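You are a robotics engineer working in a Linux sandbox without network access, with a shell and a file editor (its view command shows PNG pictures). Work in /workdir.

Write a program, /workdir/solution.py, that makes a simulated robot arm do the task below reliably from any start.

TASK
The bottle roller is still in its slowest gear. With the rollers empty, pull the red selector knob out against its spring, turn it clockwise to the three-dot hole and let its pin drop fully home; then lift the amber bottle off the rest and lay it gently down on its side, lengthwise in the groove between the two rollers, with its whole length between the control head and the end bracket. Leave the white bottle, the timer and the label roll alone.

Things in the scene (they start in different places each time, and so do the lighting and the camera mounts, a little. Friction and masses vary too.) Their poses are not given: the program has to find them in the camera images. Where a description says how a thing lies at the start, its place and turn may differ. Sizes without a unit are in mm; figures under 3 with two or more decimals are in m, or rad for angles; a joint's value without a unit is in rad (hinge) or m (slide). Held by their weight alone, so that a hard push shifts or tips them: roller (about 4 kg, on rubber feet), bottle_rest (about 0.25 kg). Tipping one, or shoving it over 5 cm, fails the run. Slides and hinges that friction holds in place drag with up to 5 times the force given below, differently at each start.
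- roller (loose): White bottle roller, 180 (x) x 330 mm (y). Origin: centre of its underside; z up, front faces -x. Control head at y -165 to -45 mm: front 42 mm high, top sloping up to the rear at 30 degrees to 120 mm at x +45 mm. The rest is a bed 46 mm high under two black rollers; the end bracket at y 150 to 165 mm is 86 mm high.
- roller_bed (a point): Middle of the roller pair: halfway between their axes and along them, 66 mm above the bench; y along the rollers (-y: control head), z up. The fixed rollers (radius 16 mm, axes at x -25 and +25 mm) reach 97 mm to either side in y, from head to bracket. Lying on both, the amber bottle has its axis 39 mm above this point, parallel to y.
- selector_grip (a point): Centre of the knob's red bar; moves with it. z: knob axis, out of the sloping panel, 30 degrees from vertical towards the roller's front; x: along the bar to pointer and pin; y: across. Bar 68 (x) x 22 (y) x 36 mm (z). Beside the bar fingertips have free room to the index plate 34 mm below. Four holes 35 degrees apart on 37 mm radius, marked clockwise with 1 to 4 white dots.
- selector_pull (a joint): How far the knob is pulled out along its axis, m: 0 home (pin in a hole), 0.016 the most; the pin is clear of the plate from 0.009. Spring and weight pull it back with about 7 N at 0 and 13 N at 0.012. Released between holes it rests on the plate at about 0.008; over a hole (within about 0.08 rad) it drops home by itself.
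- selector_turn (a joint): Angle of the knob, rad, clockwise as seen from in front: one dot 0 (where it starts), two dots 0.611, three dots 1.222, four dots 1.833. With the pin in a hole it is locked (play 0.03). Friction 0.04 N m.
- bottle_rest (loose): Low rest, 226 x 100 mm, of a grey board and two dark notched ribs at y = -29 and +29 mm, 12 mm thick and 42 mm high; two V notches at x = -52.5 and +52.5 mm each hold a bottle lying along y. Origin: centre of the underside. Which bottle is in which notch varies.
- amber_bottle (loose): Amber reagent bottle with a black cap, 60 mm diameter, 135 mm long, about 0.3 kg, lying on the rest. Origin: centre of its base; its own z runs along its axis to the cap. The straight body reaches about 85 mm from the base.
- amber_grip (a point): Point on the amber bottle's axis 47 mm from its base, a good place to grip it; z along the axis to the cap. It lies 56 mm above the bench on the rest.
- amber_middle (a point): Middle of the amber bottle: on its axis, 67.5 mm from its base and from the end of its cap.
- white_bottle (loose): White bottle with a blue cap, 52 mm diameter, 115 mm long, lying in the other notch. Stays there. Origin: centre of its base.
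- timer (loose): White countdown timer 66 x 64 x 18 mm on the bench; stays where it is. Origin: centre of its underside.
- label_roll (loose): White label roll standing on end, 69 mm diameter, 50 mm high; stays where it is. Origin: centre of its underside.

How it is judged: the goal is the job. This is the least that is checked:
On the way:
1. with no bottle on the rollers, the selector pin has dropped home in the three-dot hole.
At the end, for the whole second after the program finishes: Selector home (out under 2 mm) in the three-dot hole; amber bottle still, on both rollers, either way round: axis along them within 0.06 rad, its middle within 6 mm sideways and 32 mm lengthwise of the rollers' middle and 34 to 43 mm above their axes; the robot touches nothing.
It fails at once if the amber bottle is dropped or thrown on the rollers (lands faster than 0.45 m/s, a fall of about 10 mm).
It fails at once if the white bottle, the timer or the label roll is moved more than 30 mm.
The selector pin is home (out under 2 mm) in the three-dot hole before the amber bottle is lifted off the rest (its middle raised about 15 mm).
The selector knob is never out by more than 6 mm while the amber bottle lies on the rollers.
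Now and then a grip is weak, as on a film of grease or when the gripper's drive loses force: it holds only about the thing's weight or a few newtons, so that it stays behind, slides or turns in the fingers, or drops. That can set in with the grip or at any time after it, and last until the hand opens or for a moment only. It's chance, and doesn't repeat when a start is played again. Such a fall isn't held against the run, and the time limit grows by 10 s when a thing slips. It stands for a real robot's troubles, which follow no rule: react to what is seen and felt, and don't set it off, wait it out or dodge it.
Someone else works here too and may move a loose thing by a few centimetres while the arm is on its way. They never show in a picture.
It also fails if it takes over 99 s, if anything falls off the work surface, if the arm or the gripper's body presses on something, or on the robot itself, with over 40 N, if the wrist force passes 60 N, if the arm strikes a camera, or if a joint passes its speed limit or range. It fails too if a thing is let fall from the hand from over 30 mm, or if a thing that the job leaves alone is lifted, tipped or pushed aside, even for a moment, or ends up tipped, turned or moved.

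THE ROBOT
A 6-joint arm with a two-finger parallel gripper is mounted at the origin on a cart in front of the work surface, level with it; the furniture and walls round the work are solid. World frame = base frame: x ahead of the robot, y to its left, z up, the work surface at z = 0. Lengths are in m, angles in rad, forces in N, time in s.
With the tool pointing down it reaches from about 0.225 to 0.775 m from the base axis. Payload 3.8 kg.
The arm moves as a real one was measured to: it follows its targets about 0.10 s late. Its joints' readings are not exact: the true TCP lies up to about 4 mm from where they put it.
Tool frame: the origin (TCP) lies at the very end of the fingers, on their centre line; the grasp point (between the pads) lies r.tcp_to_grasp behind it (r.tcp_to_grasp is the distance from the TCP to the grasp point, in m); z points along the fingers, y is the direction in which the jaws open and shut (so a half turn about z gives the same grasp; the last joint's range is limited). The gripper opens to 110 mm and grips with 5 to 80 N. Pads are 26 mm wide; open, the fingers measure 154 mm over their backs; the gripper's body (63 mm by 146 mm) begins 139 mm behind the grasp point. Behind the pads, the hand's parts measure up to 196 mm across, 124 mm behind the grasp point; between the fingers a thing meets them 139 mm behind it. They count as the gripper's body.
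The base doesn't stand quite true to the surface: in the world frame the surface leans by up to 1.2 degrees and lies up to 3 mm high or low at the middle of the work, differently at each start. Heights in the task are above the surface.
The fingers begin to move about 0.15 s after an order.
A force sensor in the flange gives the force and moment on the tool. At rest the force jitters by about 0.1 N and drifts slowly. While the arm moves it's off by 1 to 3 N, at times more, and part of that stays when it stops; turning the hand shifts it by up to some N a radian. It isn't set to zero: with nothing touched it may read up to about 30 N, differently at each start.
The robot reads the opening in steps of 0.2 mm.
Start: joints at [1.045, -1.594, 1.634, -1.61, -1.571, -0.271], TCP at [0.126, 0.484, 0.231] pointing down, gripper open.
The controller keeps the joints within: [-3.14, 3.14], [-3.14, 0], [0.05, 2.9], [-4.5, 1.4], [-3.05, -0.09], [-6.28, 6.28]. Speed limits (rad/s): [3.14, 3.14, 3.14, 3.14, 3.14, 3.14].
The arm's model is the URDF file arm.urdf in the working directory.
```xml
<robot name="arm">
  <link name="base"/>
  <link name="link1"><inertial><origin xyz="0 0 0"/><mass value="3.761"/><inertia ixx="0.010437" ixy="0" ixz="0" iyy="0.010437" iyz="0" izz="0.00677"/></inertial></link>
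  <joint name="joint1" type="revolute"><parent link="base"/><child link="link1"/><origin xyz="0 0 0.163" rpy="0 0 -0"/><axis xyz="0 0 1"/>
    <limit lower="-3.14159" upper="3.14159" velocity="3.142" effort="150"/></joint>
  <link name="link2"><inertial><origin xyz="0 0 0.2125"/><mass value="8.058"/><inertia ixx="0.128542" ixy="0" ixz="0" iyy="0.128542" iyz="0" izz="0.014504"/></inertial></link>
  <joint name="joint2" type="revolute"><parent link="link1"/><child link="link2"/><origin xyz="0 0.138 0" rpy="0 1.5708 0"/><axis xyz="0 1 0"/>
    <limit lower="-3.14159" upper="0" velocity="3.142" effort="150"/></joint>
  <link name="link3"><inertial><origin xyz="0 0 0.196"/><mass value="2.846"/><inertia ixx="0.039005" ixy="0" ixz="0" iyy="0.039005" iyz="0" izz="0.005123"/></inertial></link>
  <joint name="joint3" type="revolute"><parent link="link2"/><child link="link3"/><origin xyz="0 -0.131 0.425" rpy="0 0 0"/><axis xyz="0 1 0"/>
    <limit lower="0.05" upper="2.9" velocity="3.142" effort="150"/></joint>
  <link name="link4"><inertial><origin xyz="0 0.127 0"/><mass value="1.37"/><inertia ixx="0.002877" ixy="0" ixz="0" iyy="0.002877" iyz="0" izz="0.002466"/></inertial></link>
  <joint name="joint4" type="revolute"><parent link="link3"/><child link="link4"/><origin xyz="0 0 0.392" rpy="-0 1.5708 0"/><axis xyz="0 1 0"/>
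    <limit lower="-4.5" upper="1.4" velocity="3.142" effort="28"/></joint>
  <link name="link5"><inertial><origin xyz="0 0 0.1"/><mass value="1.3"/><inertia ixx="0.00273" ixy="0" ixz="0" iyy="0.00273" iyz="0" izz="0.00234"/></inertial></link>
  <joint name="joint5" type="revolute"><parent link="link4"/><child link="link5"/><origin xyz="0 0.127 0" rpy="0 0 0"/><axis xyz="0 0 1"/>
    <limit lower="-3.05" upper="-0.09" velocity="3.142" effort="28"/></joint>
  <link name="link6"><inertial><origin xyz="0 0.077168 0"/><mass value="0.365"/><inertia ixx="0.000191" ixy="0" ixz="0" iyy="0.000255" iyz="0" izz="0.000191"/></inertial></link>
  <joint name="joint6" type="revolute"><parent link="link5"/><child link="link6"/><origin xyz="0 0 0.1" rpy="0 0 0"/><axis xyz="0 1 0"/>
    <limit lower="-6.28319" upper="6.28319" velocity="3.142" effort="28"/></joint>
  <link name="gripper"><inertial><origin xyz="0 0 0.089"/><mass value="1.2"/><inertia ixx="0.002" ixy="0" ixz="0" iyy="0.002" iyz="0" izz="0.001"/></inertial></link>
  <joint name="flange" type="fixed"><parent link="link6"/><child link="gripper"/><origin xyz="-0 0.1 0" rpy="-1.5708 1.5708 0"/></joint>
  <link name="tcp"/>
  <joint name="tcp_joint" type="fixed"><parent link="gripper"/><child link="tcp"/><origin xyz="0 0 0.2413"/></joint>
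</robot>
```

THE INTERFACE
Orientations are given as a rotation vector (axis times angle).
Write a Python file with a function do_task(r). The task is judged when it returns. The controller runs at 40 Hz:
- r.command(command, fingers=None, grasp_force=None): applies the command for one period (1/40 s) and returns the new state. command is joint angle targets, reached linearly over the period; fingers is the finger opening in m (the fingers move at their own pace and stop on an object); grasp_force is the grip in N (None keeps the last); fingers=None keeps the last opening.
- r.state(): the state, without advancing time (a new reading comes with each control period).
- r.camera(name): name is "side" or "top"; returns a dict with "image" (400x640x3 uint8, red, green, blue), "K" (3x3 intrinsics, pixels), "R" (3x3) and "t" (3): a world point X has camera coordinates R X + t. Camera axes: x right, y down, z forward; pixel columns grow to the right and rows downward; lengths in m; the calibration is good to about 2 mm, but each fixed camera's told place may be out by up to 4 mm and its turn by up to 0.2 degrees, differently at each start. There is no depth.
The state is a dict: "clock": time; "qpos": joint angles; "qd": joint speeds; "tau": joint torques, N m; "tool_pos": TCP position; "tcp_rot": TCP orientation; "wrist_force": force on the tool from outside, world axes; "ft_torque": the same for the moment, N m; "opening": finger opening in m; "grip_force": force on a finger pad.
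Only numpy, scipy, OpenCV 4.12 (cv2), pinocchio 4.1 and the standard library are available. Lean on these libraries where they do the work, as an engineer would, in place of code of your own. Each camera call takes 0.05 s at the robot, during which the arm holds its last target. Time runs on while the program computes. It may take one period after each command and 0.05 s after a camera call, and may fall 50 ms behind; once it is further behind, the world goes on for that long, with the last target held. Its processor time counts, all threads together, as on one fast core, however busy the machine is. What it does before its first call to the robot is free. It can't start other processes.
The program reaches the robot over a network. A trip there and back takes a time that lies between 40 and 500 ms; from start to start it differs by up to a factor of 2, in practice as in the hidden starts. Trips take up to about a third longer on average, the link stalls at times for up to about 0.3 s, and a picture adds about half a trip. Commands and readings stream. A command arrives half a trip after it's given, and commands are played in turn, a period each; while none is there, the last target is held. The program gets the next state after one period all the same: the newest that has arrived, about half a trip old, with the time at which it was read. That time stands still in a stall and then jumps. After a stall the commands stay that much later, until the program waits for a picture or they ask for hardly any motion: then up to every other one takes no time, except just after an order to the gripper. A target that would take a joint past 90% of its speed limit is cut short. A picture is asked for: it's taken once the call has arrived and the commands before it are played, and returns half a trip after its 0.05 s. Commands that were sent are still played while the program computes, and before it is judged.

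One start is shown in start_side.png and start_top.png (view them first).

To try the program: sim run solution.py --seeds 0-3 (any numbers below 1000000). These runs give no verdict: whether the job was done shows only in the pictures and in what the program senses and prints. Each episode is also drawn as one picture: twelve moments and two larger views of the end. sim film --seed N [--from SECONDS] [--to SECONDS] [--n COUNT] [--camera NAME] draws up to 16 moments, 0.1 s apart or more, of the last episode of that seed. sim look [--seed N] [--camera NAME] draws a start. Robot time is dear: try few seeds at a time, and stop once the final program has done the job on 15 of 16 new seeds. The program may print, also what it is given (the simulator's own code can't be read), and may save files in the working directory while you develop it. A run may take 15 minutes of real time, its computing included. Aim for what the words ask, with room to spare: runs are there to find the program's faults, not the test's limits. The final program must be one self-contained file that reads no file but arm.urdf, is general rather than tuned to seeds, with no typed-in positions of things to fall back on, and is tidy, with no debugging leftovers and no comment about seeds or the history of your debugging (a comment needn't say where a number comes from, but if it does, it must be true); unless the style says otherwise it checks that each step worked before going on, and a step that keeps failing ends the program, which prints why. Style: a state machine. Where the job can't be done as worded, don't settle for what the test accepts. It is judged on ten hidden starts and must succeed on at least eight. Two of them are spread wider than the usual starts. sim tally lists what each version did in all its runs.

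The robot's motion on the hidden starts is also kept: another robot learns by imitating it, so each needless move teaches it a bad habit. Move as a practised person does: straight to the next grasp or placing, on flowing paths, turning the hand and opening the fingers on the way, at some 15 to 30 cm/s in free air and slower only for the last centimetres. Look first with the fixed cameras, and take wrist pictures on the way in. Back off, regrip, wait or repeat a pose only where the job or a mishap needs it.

View /workdir/start_side.png

View /workdir/start_top.png

```bash
cd /workdir; ls -la; sim --help; sim run --help; sim look --help; sim film --help; nproc; python3 -c "import matplotlib; print('mpl')"; python3 --version
```

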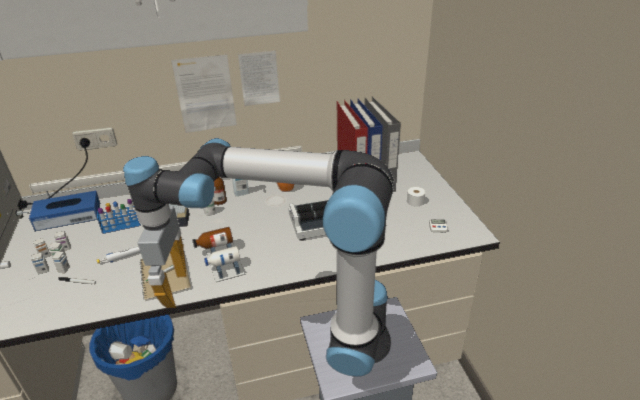

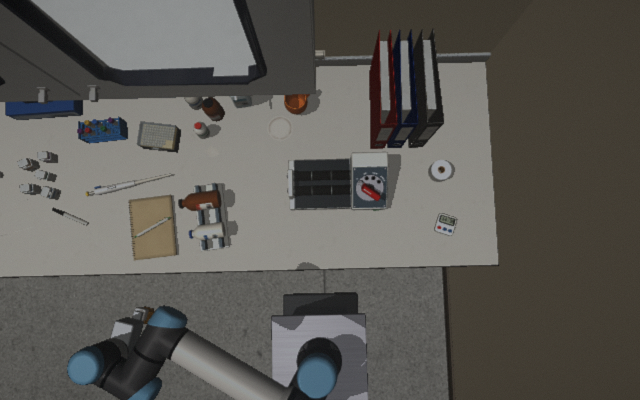

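```text
total 724
drwxr-xr-x  3 agent agent   4096 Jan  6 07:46 .
drwxr-xr-x 23 root  root    4096 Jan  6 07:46 ..
-rw-r--r--  1 agent agent   2853 Jan  1  1970 arm.urdf
drwxr-xr-x  2 agent agent   4096 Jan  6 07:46 pics
-rw-r--r--  1 agent agent 371237 Jan  1  1970 start_side.png
-rw-r--r--  1 agent agent 348478 Jan  1  1970 start_top.png
usage: sim [-h] {run,look,film,tally} ...

positional arguments:
  {run,look,film,tally}

options:
  -h, --help            show this help message and exit
usage: sim run [-h] [--seeds SEEDS] [--film] program

positional arguments:
  program

options:
  -h, --help     show this help message and exit
  --seeds SEEDS
  --film
usage: sim look [-h] [--seed SEED] [--camera CAMERA]

options:
  -h, --help       show this help message and exit
  --seed SEED
  --camera CAMERA
usage: sim film [-h] [--seed SEED] [--from START] [--to STOP] [--n N]
                [--camera CAMERA]

options:
  -h, --help       show this help message and exit
  --seed SEED
  --from START
  --to STOP
  --n N
  --camera CAMERA
4
Python 3.13.15
Traceback (most recent call last):
  File "<string>", line 1, in <module>
    import matplotlib; print('mpl')
    ^^^^^^^^^^^^^^^^^
ModuleNotFoundError: No module named 'matplotlib'
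```

```bash
cd /workdir; for s in 0 1 2 3; do sim look --seed $s; done; ls -la pics; sim tally
```

```text
picture: /workdir/pics/look_1.png
picture: /workdir/pics/look_2.png
picture: /workdir/pics/look_3.png
picture: /workdir/pics/look_4.png
total 1468
drwxr-xr-x 2 agent agent   4096 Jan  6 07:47 .
drwxr-xr-x 3 agent agent   4096 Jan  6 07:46 ..
-rw-r--r-- 1 agent agent 368767 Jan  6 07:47 look_1.png
-rw-r--r-- 1 agent agent 370402 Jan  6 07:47 look_2.png
-rw-r--r-- 1 agent agent 370759 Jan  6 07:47 look_3.png
-rw-r--r-- 1 agent agent 373371 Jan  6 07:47 look_4.png
no runs yet
```

```bash
cd /workdir; mkdir -p data; cat > cap.py <<'E'
import numpy as np, pickle, os, time
def do_task(r):
    s=r.state()
    d={'s':s,'g':r.tcp_to_grasp}
    for n in ['top','side','top']:
        c=r.camera(n); d.setdefault(n,[]).append(c); print(n,r.state()['clock'])
    k=len(os.listdir('data'))
    pickle.dump(d,open('data/cap%02d.pkl'%k,'wb'))
    if k==0: print(s,r.tcp_to_grasp,[ (x,c[x]) for x in c if x!='image'],d['side'][0]['K'],d['side'][0]['R'],d['side'][0]['t'])
    print(k, d['top'][0]['t'])
E
for s in 0 1 2 3 4 5 6 7; do sim run cap.py --seeds $s; done; ls data
```

```text
seed 0: ran (2.07 s)
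  peaks (forces smoothed over 0.04 s; joint_speed as a share of its limit): {'wrist_N': 0.02, 'joint_speed': 0.0}
  printed:
    top 0.2
    side 0.45
    top 0.7083
    {'clock': 0.0, 'qpos': array([ 1.044696, -1.594296,  1.6338  , -1.610304, -1.5708  , -0.271308]), 'qd': array([ 0.00011564, -0.00043793, -0.00125162, -0.00026765, -0.00104386,
            0.00025652]), 'tau': array([ 3.34842461e-02, -2.37695201e+01, -2.45426963e+01, -2.83682882e+00,
           -1.88600647e-02,  1.31621771e-02]), 'tool_pos': array([0.12601896, 0.48385786, 0.23110148]), 'tcp_rot': array([-1.92119793e+00,  2.48567352e+00, -3.16783315e-06]), 'wrist_force': array([  3.51313626,   6.17186702, -10.30085397]), 'ft_torque': array([ 0.26013441, -0.03533597,  0.0687691 ]), 'grip_force': 0.0, 'opening': 0.11051699999999999} 0.0189 [('K', array([[486.50897479,   0.        , 321.66048173],
           [  0.        , 486.50897479, 200.66581081],
           [  0.        ,   0.        ,   1.        ]])), ('R', array([[ 0.0040688 , -0.99994896, -0.00924812],
           [-0.99254098, -0.00291147, -0.12187666],
           [ 0.12184351,  0.00967503, -0.99250217]])), ('t', array([-0.00823497,  0.5600649 ,  1.6255355 ]))] [[492.69374664   0.         325.71799913]
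     [  0.         492.69374664 204.39701971]
     [  0.           0.           1.        ]] [[-0.25799612 -0.96578256 -0.0264961 ]
     [-0.55541218  0.17069937 -0.81386672]
     [ 0.79054115 -0.1952582  -0.58044718]] [0.10478187 0.37953955 1.46779023]
    0 [-0.00823497  0.5600649   1.6255355 ]
1 run
seed 1: ran (2.29 s)
  peaks (forces smoothed over 0.04 s; joint_speed as a share of its limit): {'wrist_N': 0.02, 'joint_speed': 0.0}
  printed:
    top 0.2417
    side 0.5667
    top 0.9
    1 [-0.01521888  0.52950187  1.6391521 ]
1 run
seed 2: ran (2.43 s)
  peaks (forces smoothed over 0.04 s; joint_speed as a share of its limit): {'wrist_N': 0.03, 'joint_speed': 0.0}
  printed:
    top 0.2583
    side 0.625
    top 1.0083
    2 [-0.00215027  0.54376456  1.64740115]
1 run
seed 3: ran (2.07 s)
  peaks (forces smoothed over 0.04 s; joint_speed as a share of its limit): {'wrist_N': 0.03, 'joint_speed': 0.0}
  printed:
    top 0.1917
    side 0.45
    top 0.7
    3 [-0.01106682  0.53935812  1.63615495]
1 run
seed 4: ran (2.13 s)
  peaks (forces smoothed over 0.04 s; joint_speed as a share of its limit): {'wrist_N': 0.03, 'joint_speed': 0.0}
  printed:
    top 0.1833
    side 0.475
    top 0.7417
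    4 [-0.01134634  0.56674815  1.62493693]
1 run
seed 5: ran (2.13 s)
  peaks (forces smoothed over 0.04 s; joint_speed as a share of its limit): {'wrist_N': 0.02, 'joint_speed': 0.0}
  printed:
    top 0.2083
    side 0.475
    top 0.7417
    5 [-0.0114323   0.55056934  1.64544117]
1 run
seed 6: ran (2.17 s)
  peaks (forces smoothed over 0.04 s; joint_speed as a share of its limit): {'wrist_N': 0.03, 'joint_speed': 0.0}
  printed:
    top 0.2083
    side 0.5
    top 0.7833
    6 [-0.0401124   0.53971128  1.66094201]
1 run
seed 7: ran (2.18 s)
  peaks (forces smoothed over 0.04 s; joint_speed as a share of its limit): {'wrist_N': 0.03, 'joint_speed': 0.0}
  printed:
    top 0.2167
    side 0.4917
    top 0.7917
    7 [-0.03340579  0.53837076  1.61990219]
1 run
cap00.pkl
cap01.pkl
cap02.pkl
cap03.pkl
cap04.pkl
cap05.pkl
cap06.pkl
cap07.pkl
```

```bash
cd /workdir; cat > v.py <<'E'
import pickle,cv2,numpy as np
D=[pickle.load(open('data/cap%02d.pkl'%k,'rb')) for k in range(8)]
cv2.imwrite('a.png',np.vstack([np.hstack([cv2.resize(D[2*i+j]['top'][0]['image'][90:290,130:510,::-1],None,fx=2,fy=2,interpolation=cv2.INTER_CUBIC) for j in range(2)]) for i in range(4)]))
cv2.imwrite('b.png',np.vstack([np.hstack([cv2.resize(D[2*i+j]['side'][0]['image'][130:330,130:510,::-1],None,fx=2,fy=2,interpolation=cv2.INTER_CUBIC) for j in range(2)]) for i in range(4)]))
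for d in D:
  for n in ['top','side']:
    c=d[n][0]; print(n,(-c['R'].T@c['t']).round(3),c['K'][0].round(1),end=' ')
  print((d['top'][0]['image'].astype(float)-d['top'][1]['image']).std(), d['s']['qpos'].round(3))
E
python3 v.py
```

View /workdir/a.png

View /workdir/b.png

```text
top [ 0.358 -0.022  1.682] [486.5   0.  321.7] side [-0.923  0.323  1.164] [492.7   0.  325.7] 1.7793790593056202 [ 1.045 -1.594  1.634 -1.61  -1.571 -0.271]
top [ 0.387 -0.013  1.678] [486.5   0.  321.7] side [-0.886  0.342  1.203] [492.7   0.  325.7] 1.8281881502620898 [ 1.045 -1.594  1.634 -1.61  -1.571 -0.271]
top [ 0.338 -0.045  1.701] [486.5   0.  321.7] side [-0.905  0.319  1.173] [492.7   0.  325.7] 1.8011986017140844 [ 1.045 -1.594  1.634 -1.61  -1.571 -0.271]
top [ 0.326 -0.032  1.691] [486.5   0.  321.7] side [-0.946  0.325  1.141] [492.7   0.  325.7] 1.8115115263179085 [ 1.045 -1.594  1.634 -1.61  -1.571 -0.271]
top [ 0.381 -0.011  1.678] [486.5   0.  321.7] side [-0.902  0.347  1.199] [492.7   0.  325.7] 1.8152393638370337 [ 1.045 -1.594  1.634 -1.61  -1.571 -0.271]
top [ 0.336 -0.045  1.702] [486.5   0.  321.7] side [-0.893  0.311  1.17 ] [492.7   0.  325.7] 1.8586660505131412 [ 1.045 -1.594  1.634 -1.61  -1.571 -0.271]
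top [ 0.368 -0.041  1.707] [486.5   0.  321.7] side [-0.902  0.325  1.204] [492.7   0.  325.7] 1.8458380115669617 [ 1.045 -1.594  1.634 -1.61  -1.571 -0.271]
top [ 0.346 -0.032  1.672] [486.5   0.  321.7] side [-0.931  0.297  1.143] [492.7   0.  325.7] 1.9059280072928488 [ 1.045 -1.594  1.634 -1.61  -1.571 -0.271]
```

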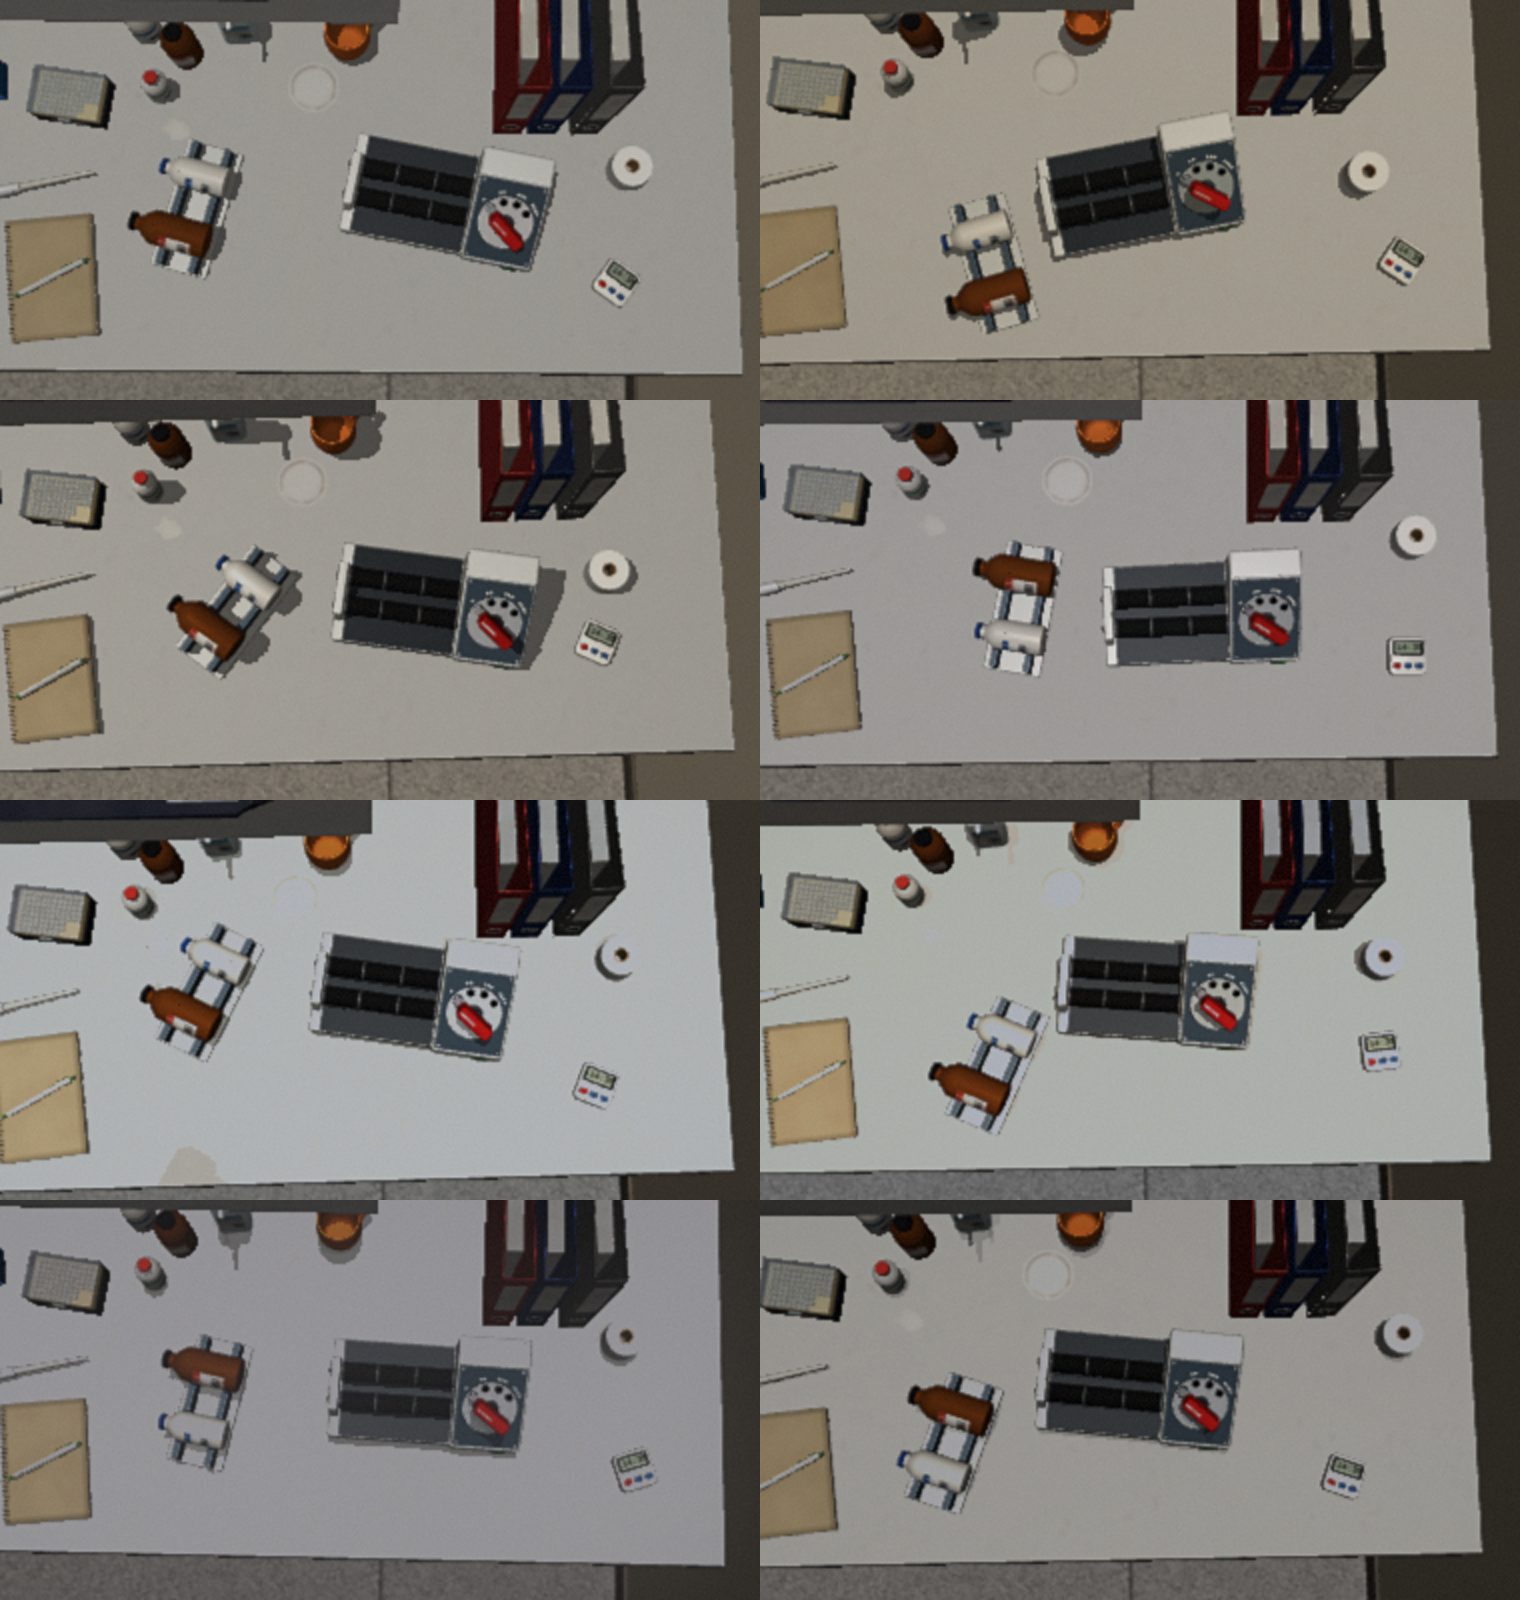

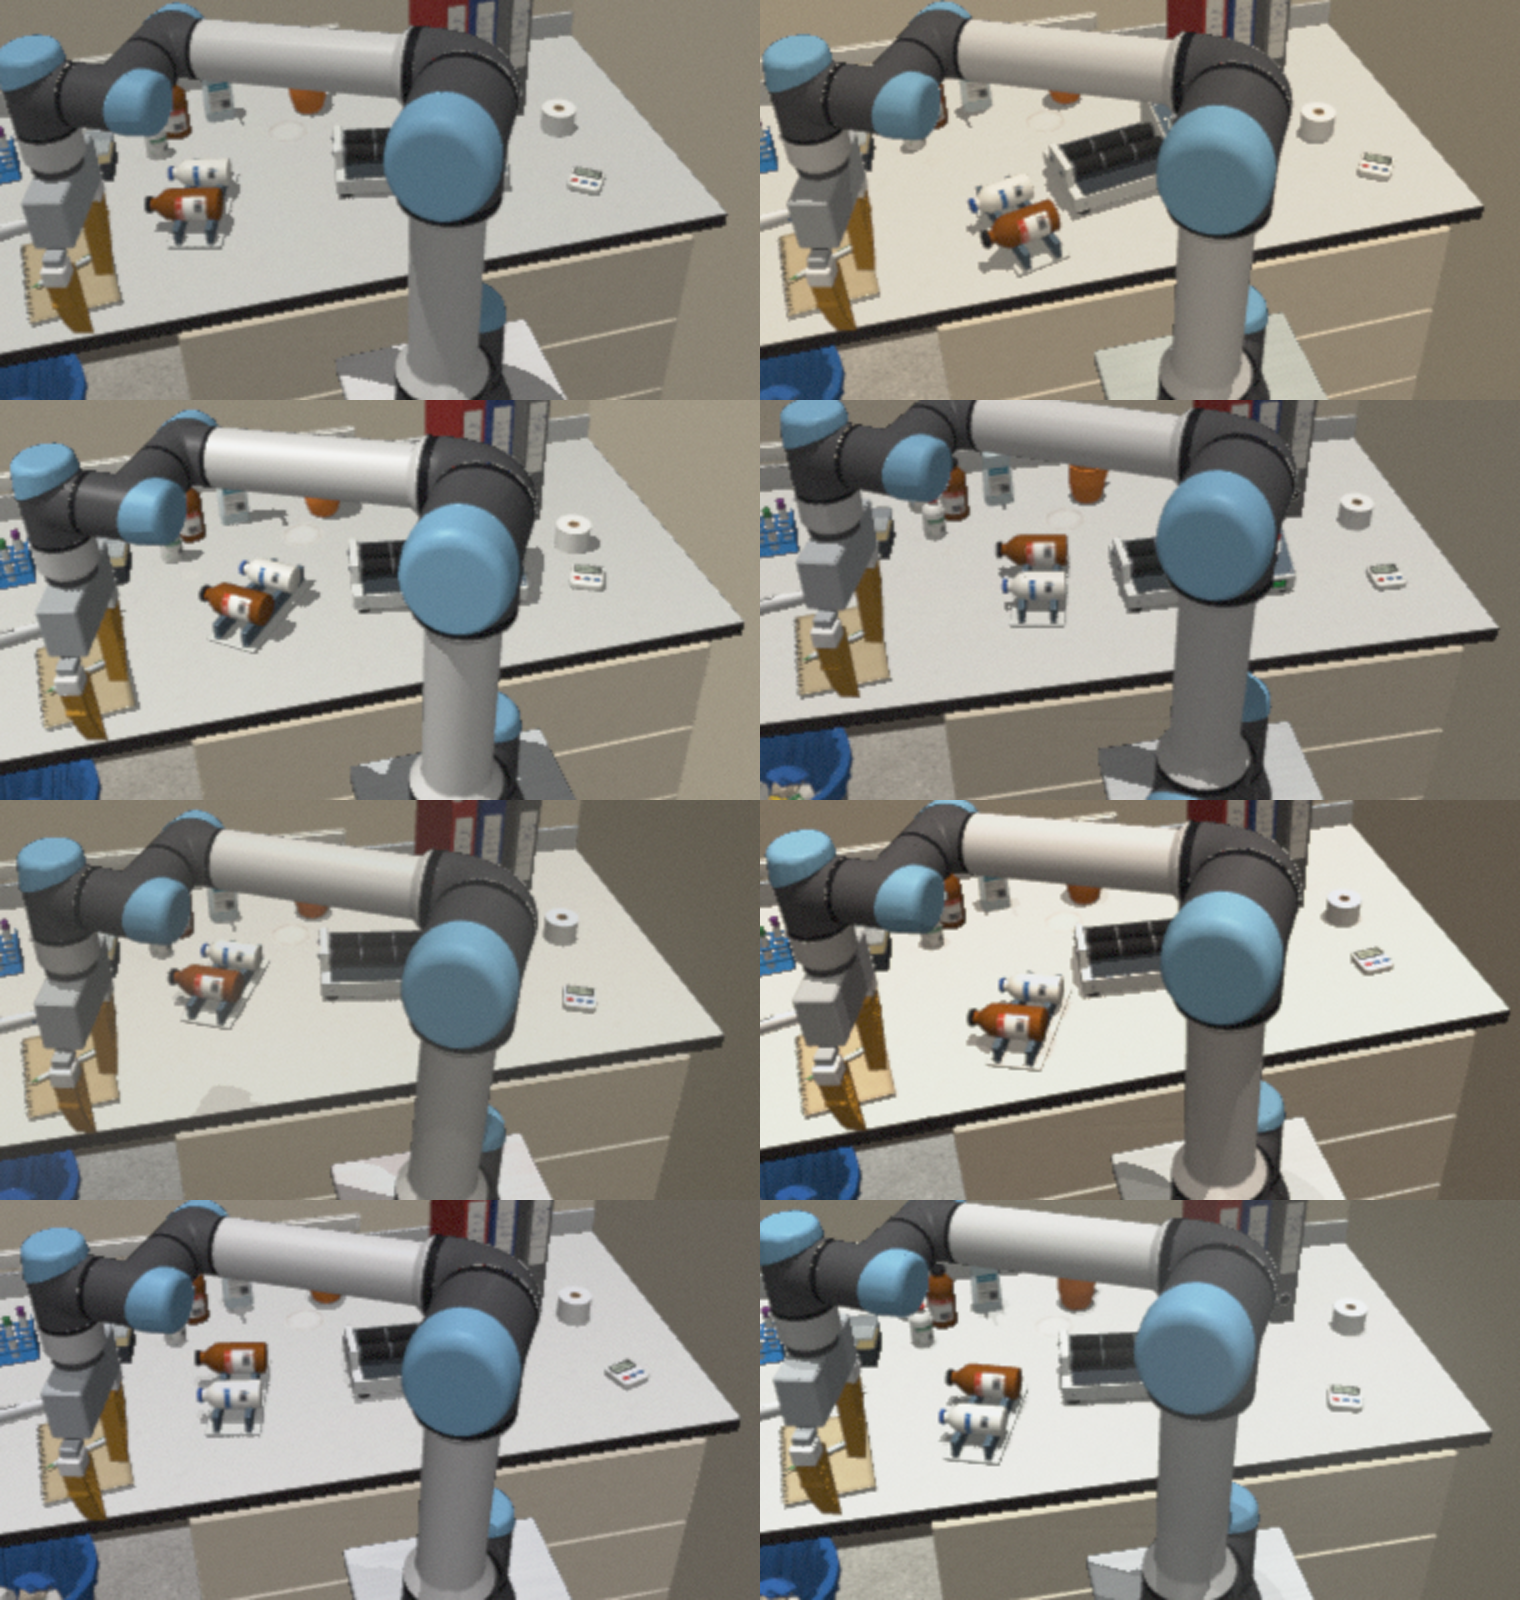

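```bash
cd /workdir; cat > v.py <<'E'
import pickle,cv2,numpy as np
D=[pickle.load(open('data/cap%02d.pkl'%k,'rb')) for k in range(8)]
def crop(k,x,y,w,h,f,n='top'):
    im=np.mean([c['image'].astype(float) for c in D[k][n]],0)
    im=255*(im/255)**0.7
    return cv2.resize(im[y:y+h,x:x+w,::-1],None,fx=f,fy=f,interpolation=cv2.INTER_CUBIC).clip(0,255).astype(np.uint8)
cv2.imwrite('a.png',np.vstack([crop(3,230,150,180,85,9),crop(4,190,145,180+0,85,9)]))
cv2.imwrite('b.png',np.hstack([crop(3,225,150,70,90,10),crop(3,235,180,70,90,10,'side')]))
E
python3 v.py
```

View /workdir/a.png

View /workdir/b.png

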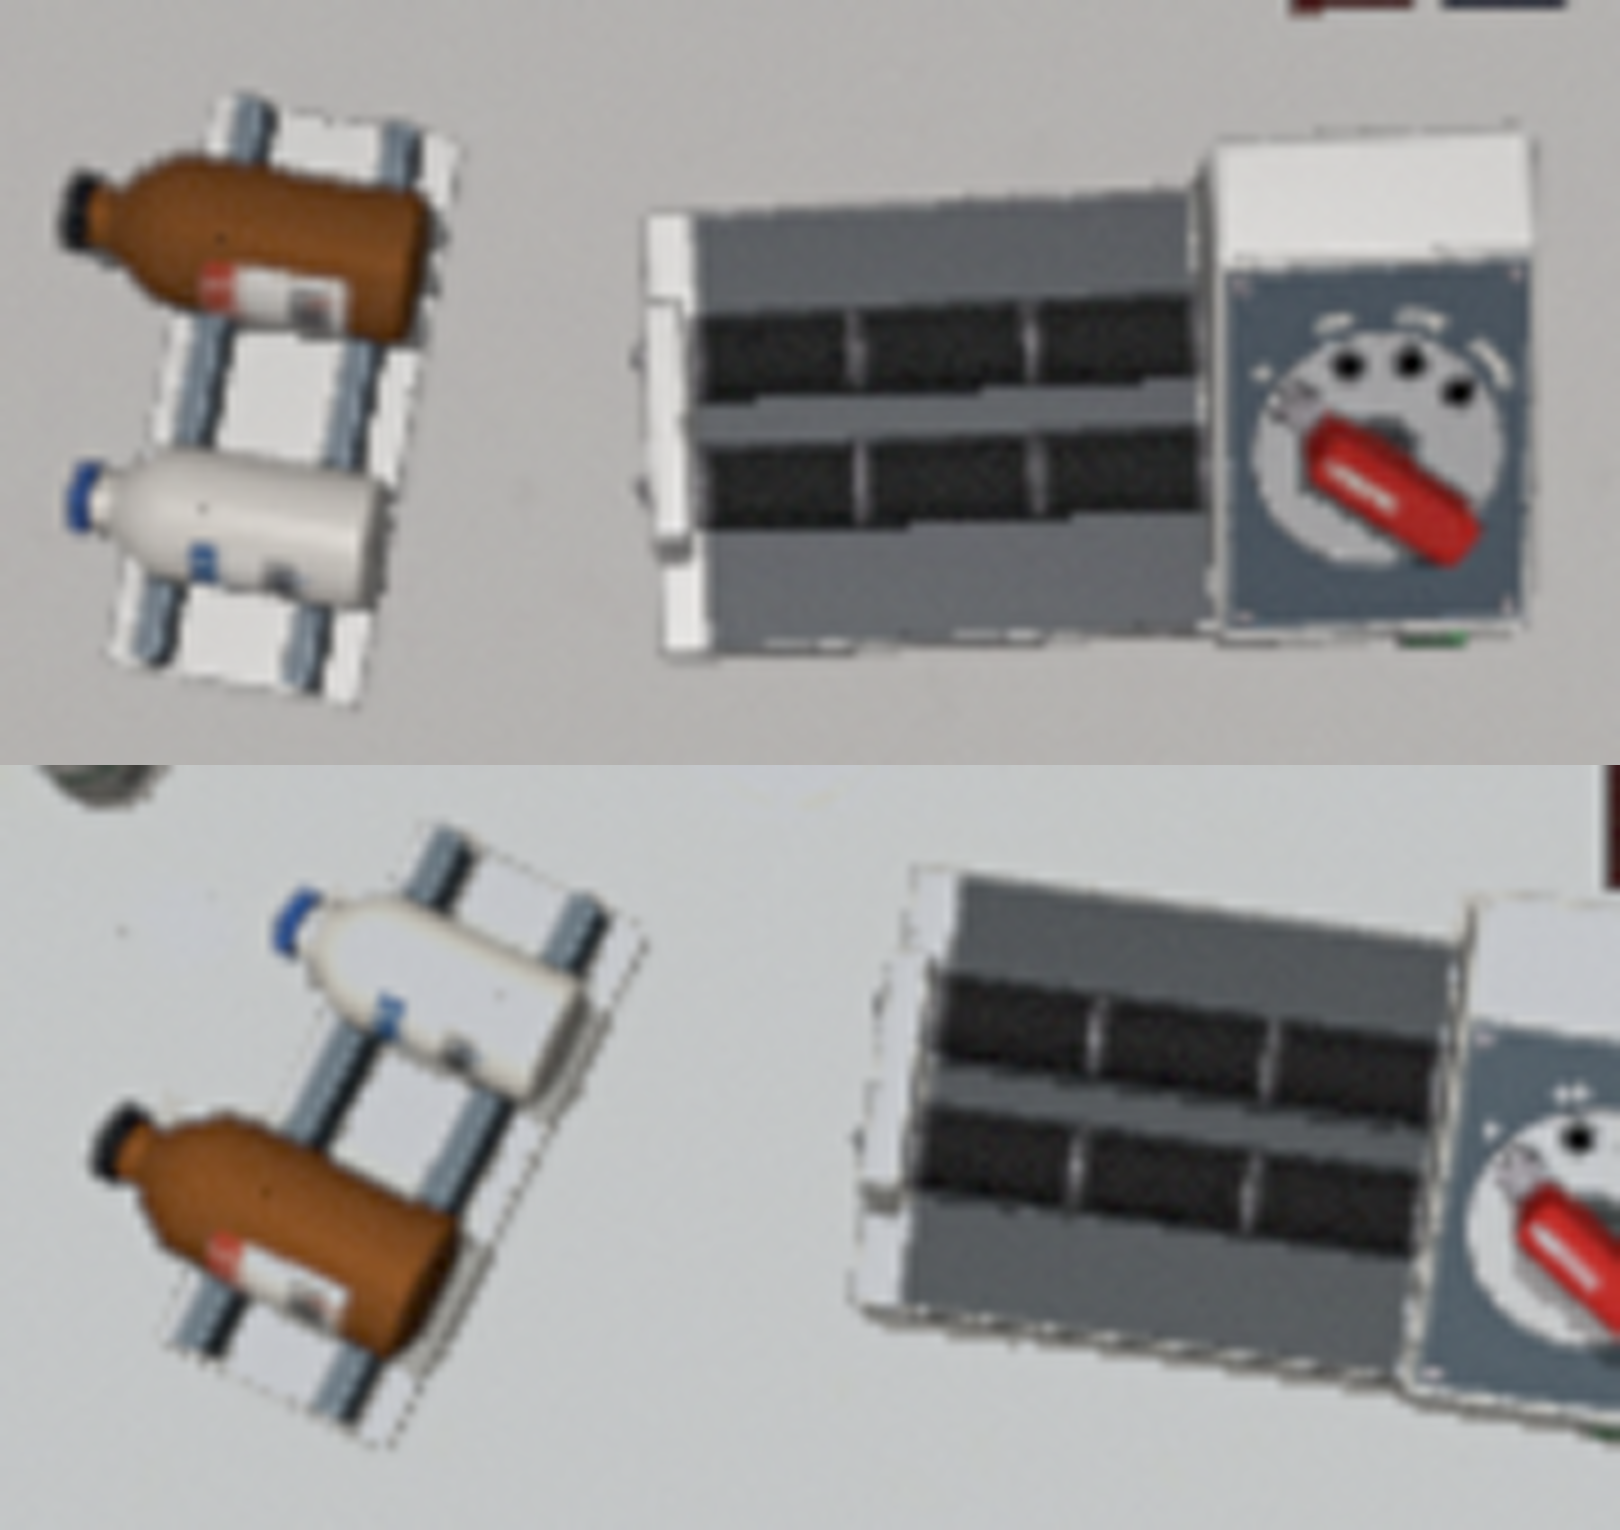

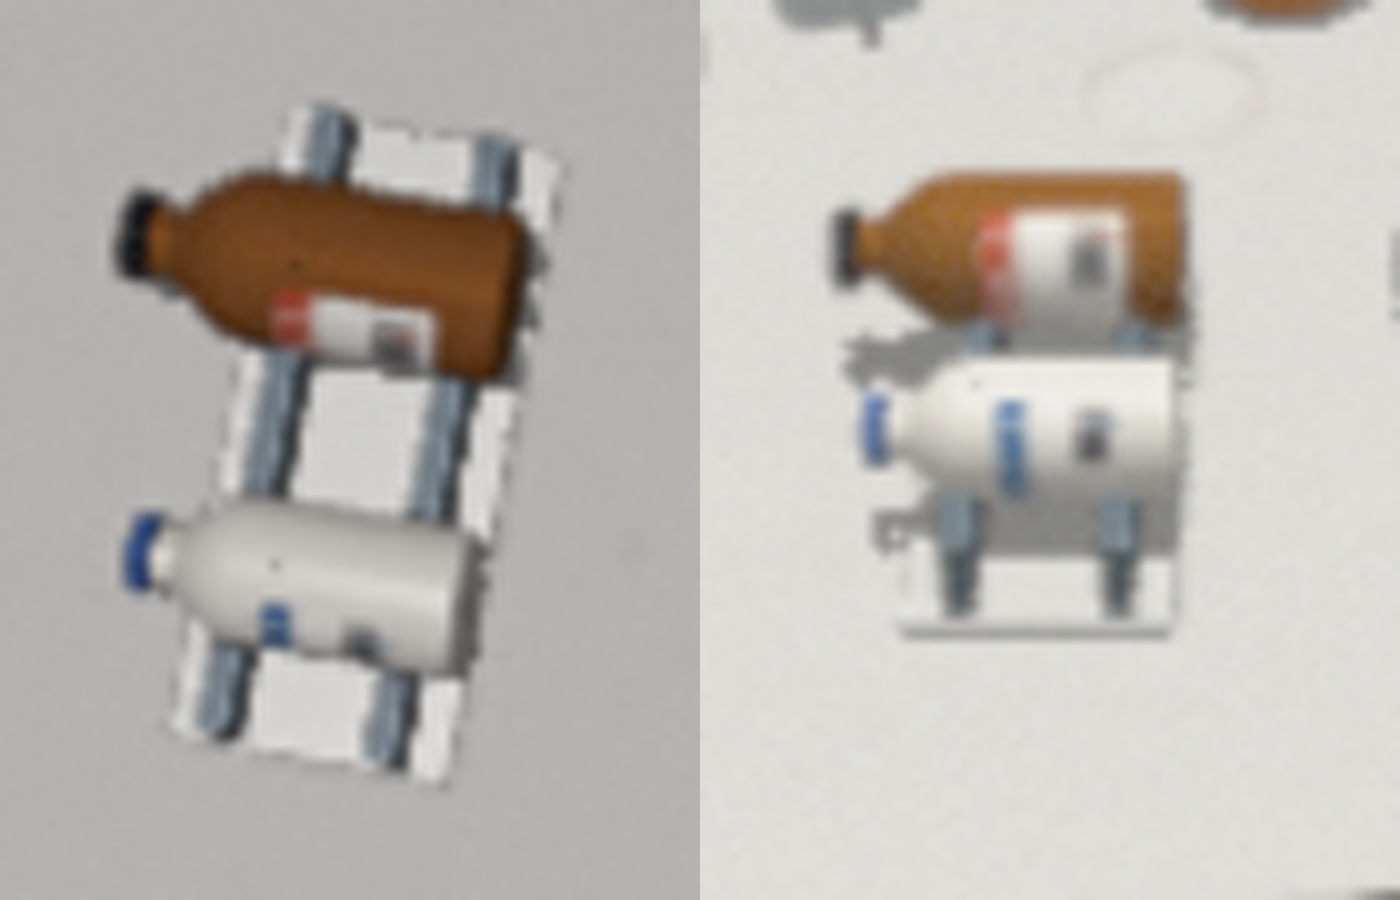

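```bash
cd /workdir; cat > m1.py <<'E'
import pickle,cv2,numpy as np
from scipy.optimize import minimize
from scipy.ndimage import map_coordinates as mc
D=[pickle.load(open('data/cap%02d.pkl'%k,'rb')) for k in range(8)]
def proj(c,X):
    Y=(X@c['R'].T+c['t'])@c['K'].T; return Y[...,:2]/Y[...,2:]
def back(c,uv,z):
    o=-c['R'].T@c['t']; d=c['R'].T@np.linalg.inv(c['K'])@np.r_[uv,1]; return o+d*(z-o[2])/d[2]
def W(p,X):
    c,s=np.cos(p[2]),np.sin(p[2]); return X@np.array([[c,s,0],[-s,c,0],[0,0,1]])+[p[0],p[1],0]
def samp(im,uv): return np.stack([mc(im[...,k],[uv[...,1],uv[...,0]],order=3) for k in range(3)],-1)
gx,gy=np.meshgrid(np.arange(.11,-.11,-.0005),np.arange(.185,-.185,-.0005),indexing='ij')
gz=np.where(gy>-.045,np.where((abs(abs(gx)-.025)<.018)&(gy<.15),.066,.046),np.clip(.042+(gx+.09)*np.tan(np.pi/6),.042,.12))
G=np.stack([gx,gy,gz],-1)
out=[];poses=[]
for d in D:
    c=d['top'][0]; im=np.mean([x['image'].astype(float) for x in d['top']],0)
    m=((im[...,0]>2.5*im[...,1])&(im[...,0]>70)&(abs(im[...,1]-im[...,2])<12)); m[:165]=0; m[:,:330]=0; m[:,420:]=0
    ys,xs=np.nonzero(m); k=back(c,[xs.mean(),ys.mean()],.125)
    g=cv2.GaussianBlur(im.mean(2),(0,0),.7)
    y=np.linspace(-.035,.14,40)
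    A=np.array([[x,yy,.066] for x in(-.037,-.013,.013,.037) for yy in y]+[[x,yy,.046] for x in(-.083,.083) for yy in y]+[[x,.146,.046] for x in np.r_[.055:.08:10j,-.08:-.055:10j]])
    B=np.array([[x,yy,.066] for x in(-.045,-.005,.005,.045) for yy in y]+[[x,yy,.046] for x in(-.091,.091) for yy in y]+[[x,.154,.046] for x in np.r_[.055:.08:10j,-.08:-.055:10j]])
    def f(p):
        a=proj(c,W(p,A));b=proj(c,W(p,B)); return (np.log(mc(g,a.T[::-1],order=1))-np.log(mc(g,b.T[::-1],order=1))).mean()
    best=min(([*(k-W([0,0,a],np.array([-.04+dx,-.105+dy,0])))[:2],a] for a in np.arange(-.4,.4,.02) for dx in np.arange(-.02,.02,.004) for dy in(-.004,0,.004)),key=f)
    p=minimize(f,best,method='Nelder-Mead',options=dict(xatol=1e-5,fatol=1e-7,initial_simplex=np.array(best)+np.vstack([np.zeros(3),np.diag([.002,.002,.01])]))).x
    print(p.round(4),(W([0,0,-p[2]],k-[p[0],p[1],0])).round(4)); poses.append(p)
    out.append(samp(im,proj(c,W(p,G))))
np.save('poses.npy',poses)
a=np.mean(out,0); a=(255*(a.clip(0)/255)**.7).astype(np.uint8)[...,::-1]
a=cv2.resize(a,None,fx=2,fy=2,interpolation=cv2.INTER_CUBIC)
for x in range(-100,101,20): cv2.putText(a,str(x),(0,(110-x)*4+4),0,.4,(0,0,255)); a[(110-x)*4,::6]=(0,255,0)
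for y in range(-180,181,20): cv2.putText(a,str(y),((185-y)*4-10,12),0,.4,(0,0,255)); a[::6,(185-y)*4]=(0,255,0)
cv2.imwrite('a.png',a)
E
python3 m1.py
```

View /workdir/a.png

```text
[ 0.5959 -0.1116 -0.1978] [-0.0432 -0.1026  0.125 ]
[ 0.5824 -0.0248  0.1765] [-0.0407 -0.1019  0.125 ]
[ 0.5703 -0.1076 -0.1677] [-0.0451 -0.102   0.125 ]
[ 0.5537 -0.1199  0.0318] [-0.044  -0.1009  0.125 ]
[ 0.6097 -0.0815 -0.1698] [-0.0426 -0.1014  0.125 ]
[ 0.6039 -0.0474 -0.0894] [-0.0443 -0.1038  0.125 ]
[ 0.5877 -0.1037 -0.048 ] [-0.0411 -0.1031  0.125 ]
[ 0.5947 -0.0349 -0.1127] [-0.046  -0.1094  0.125 ]
```

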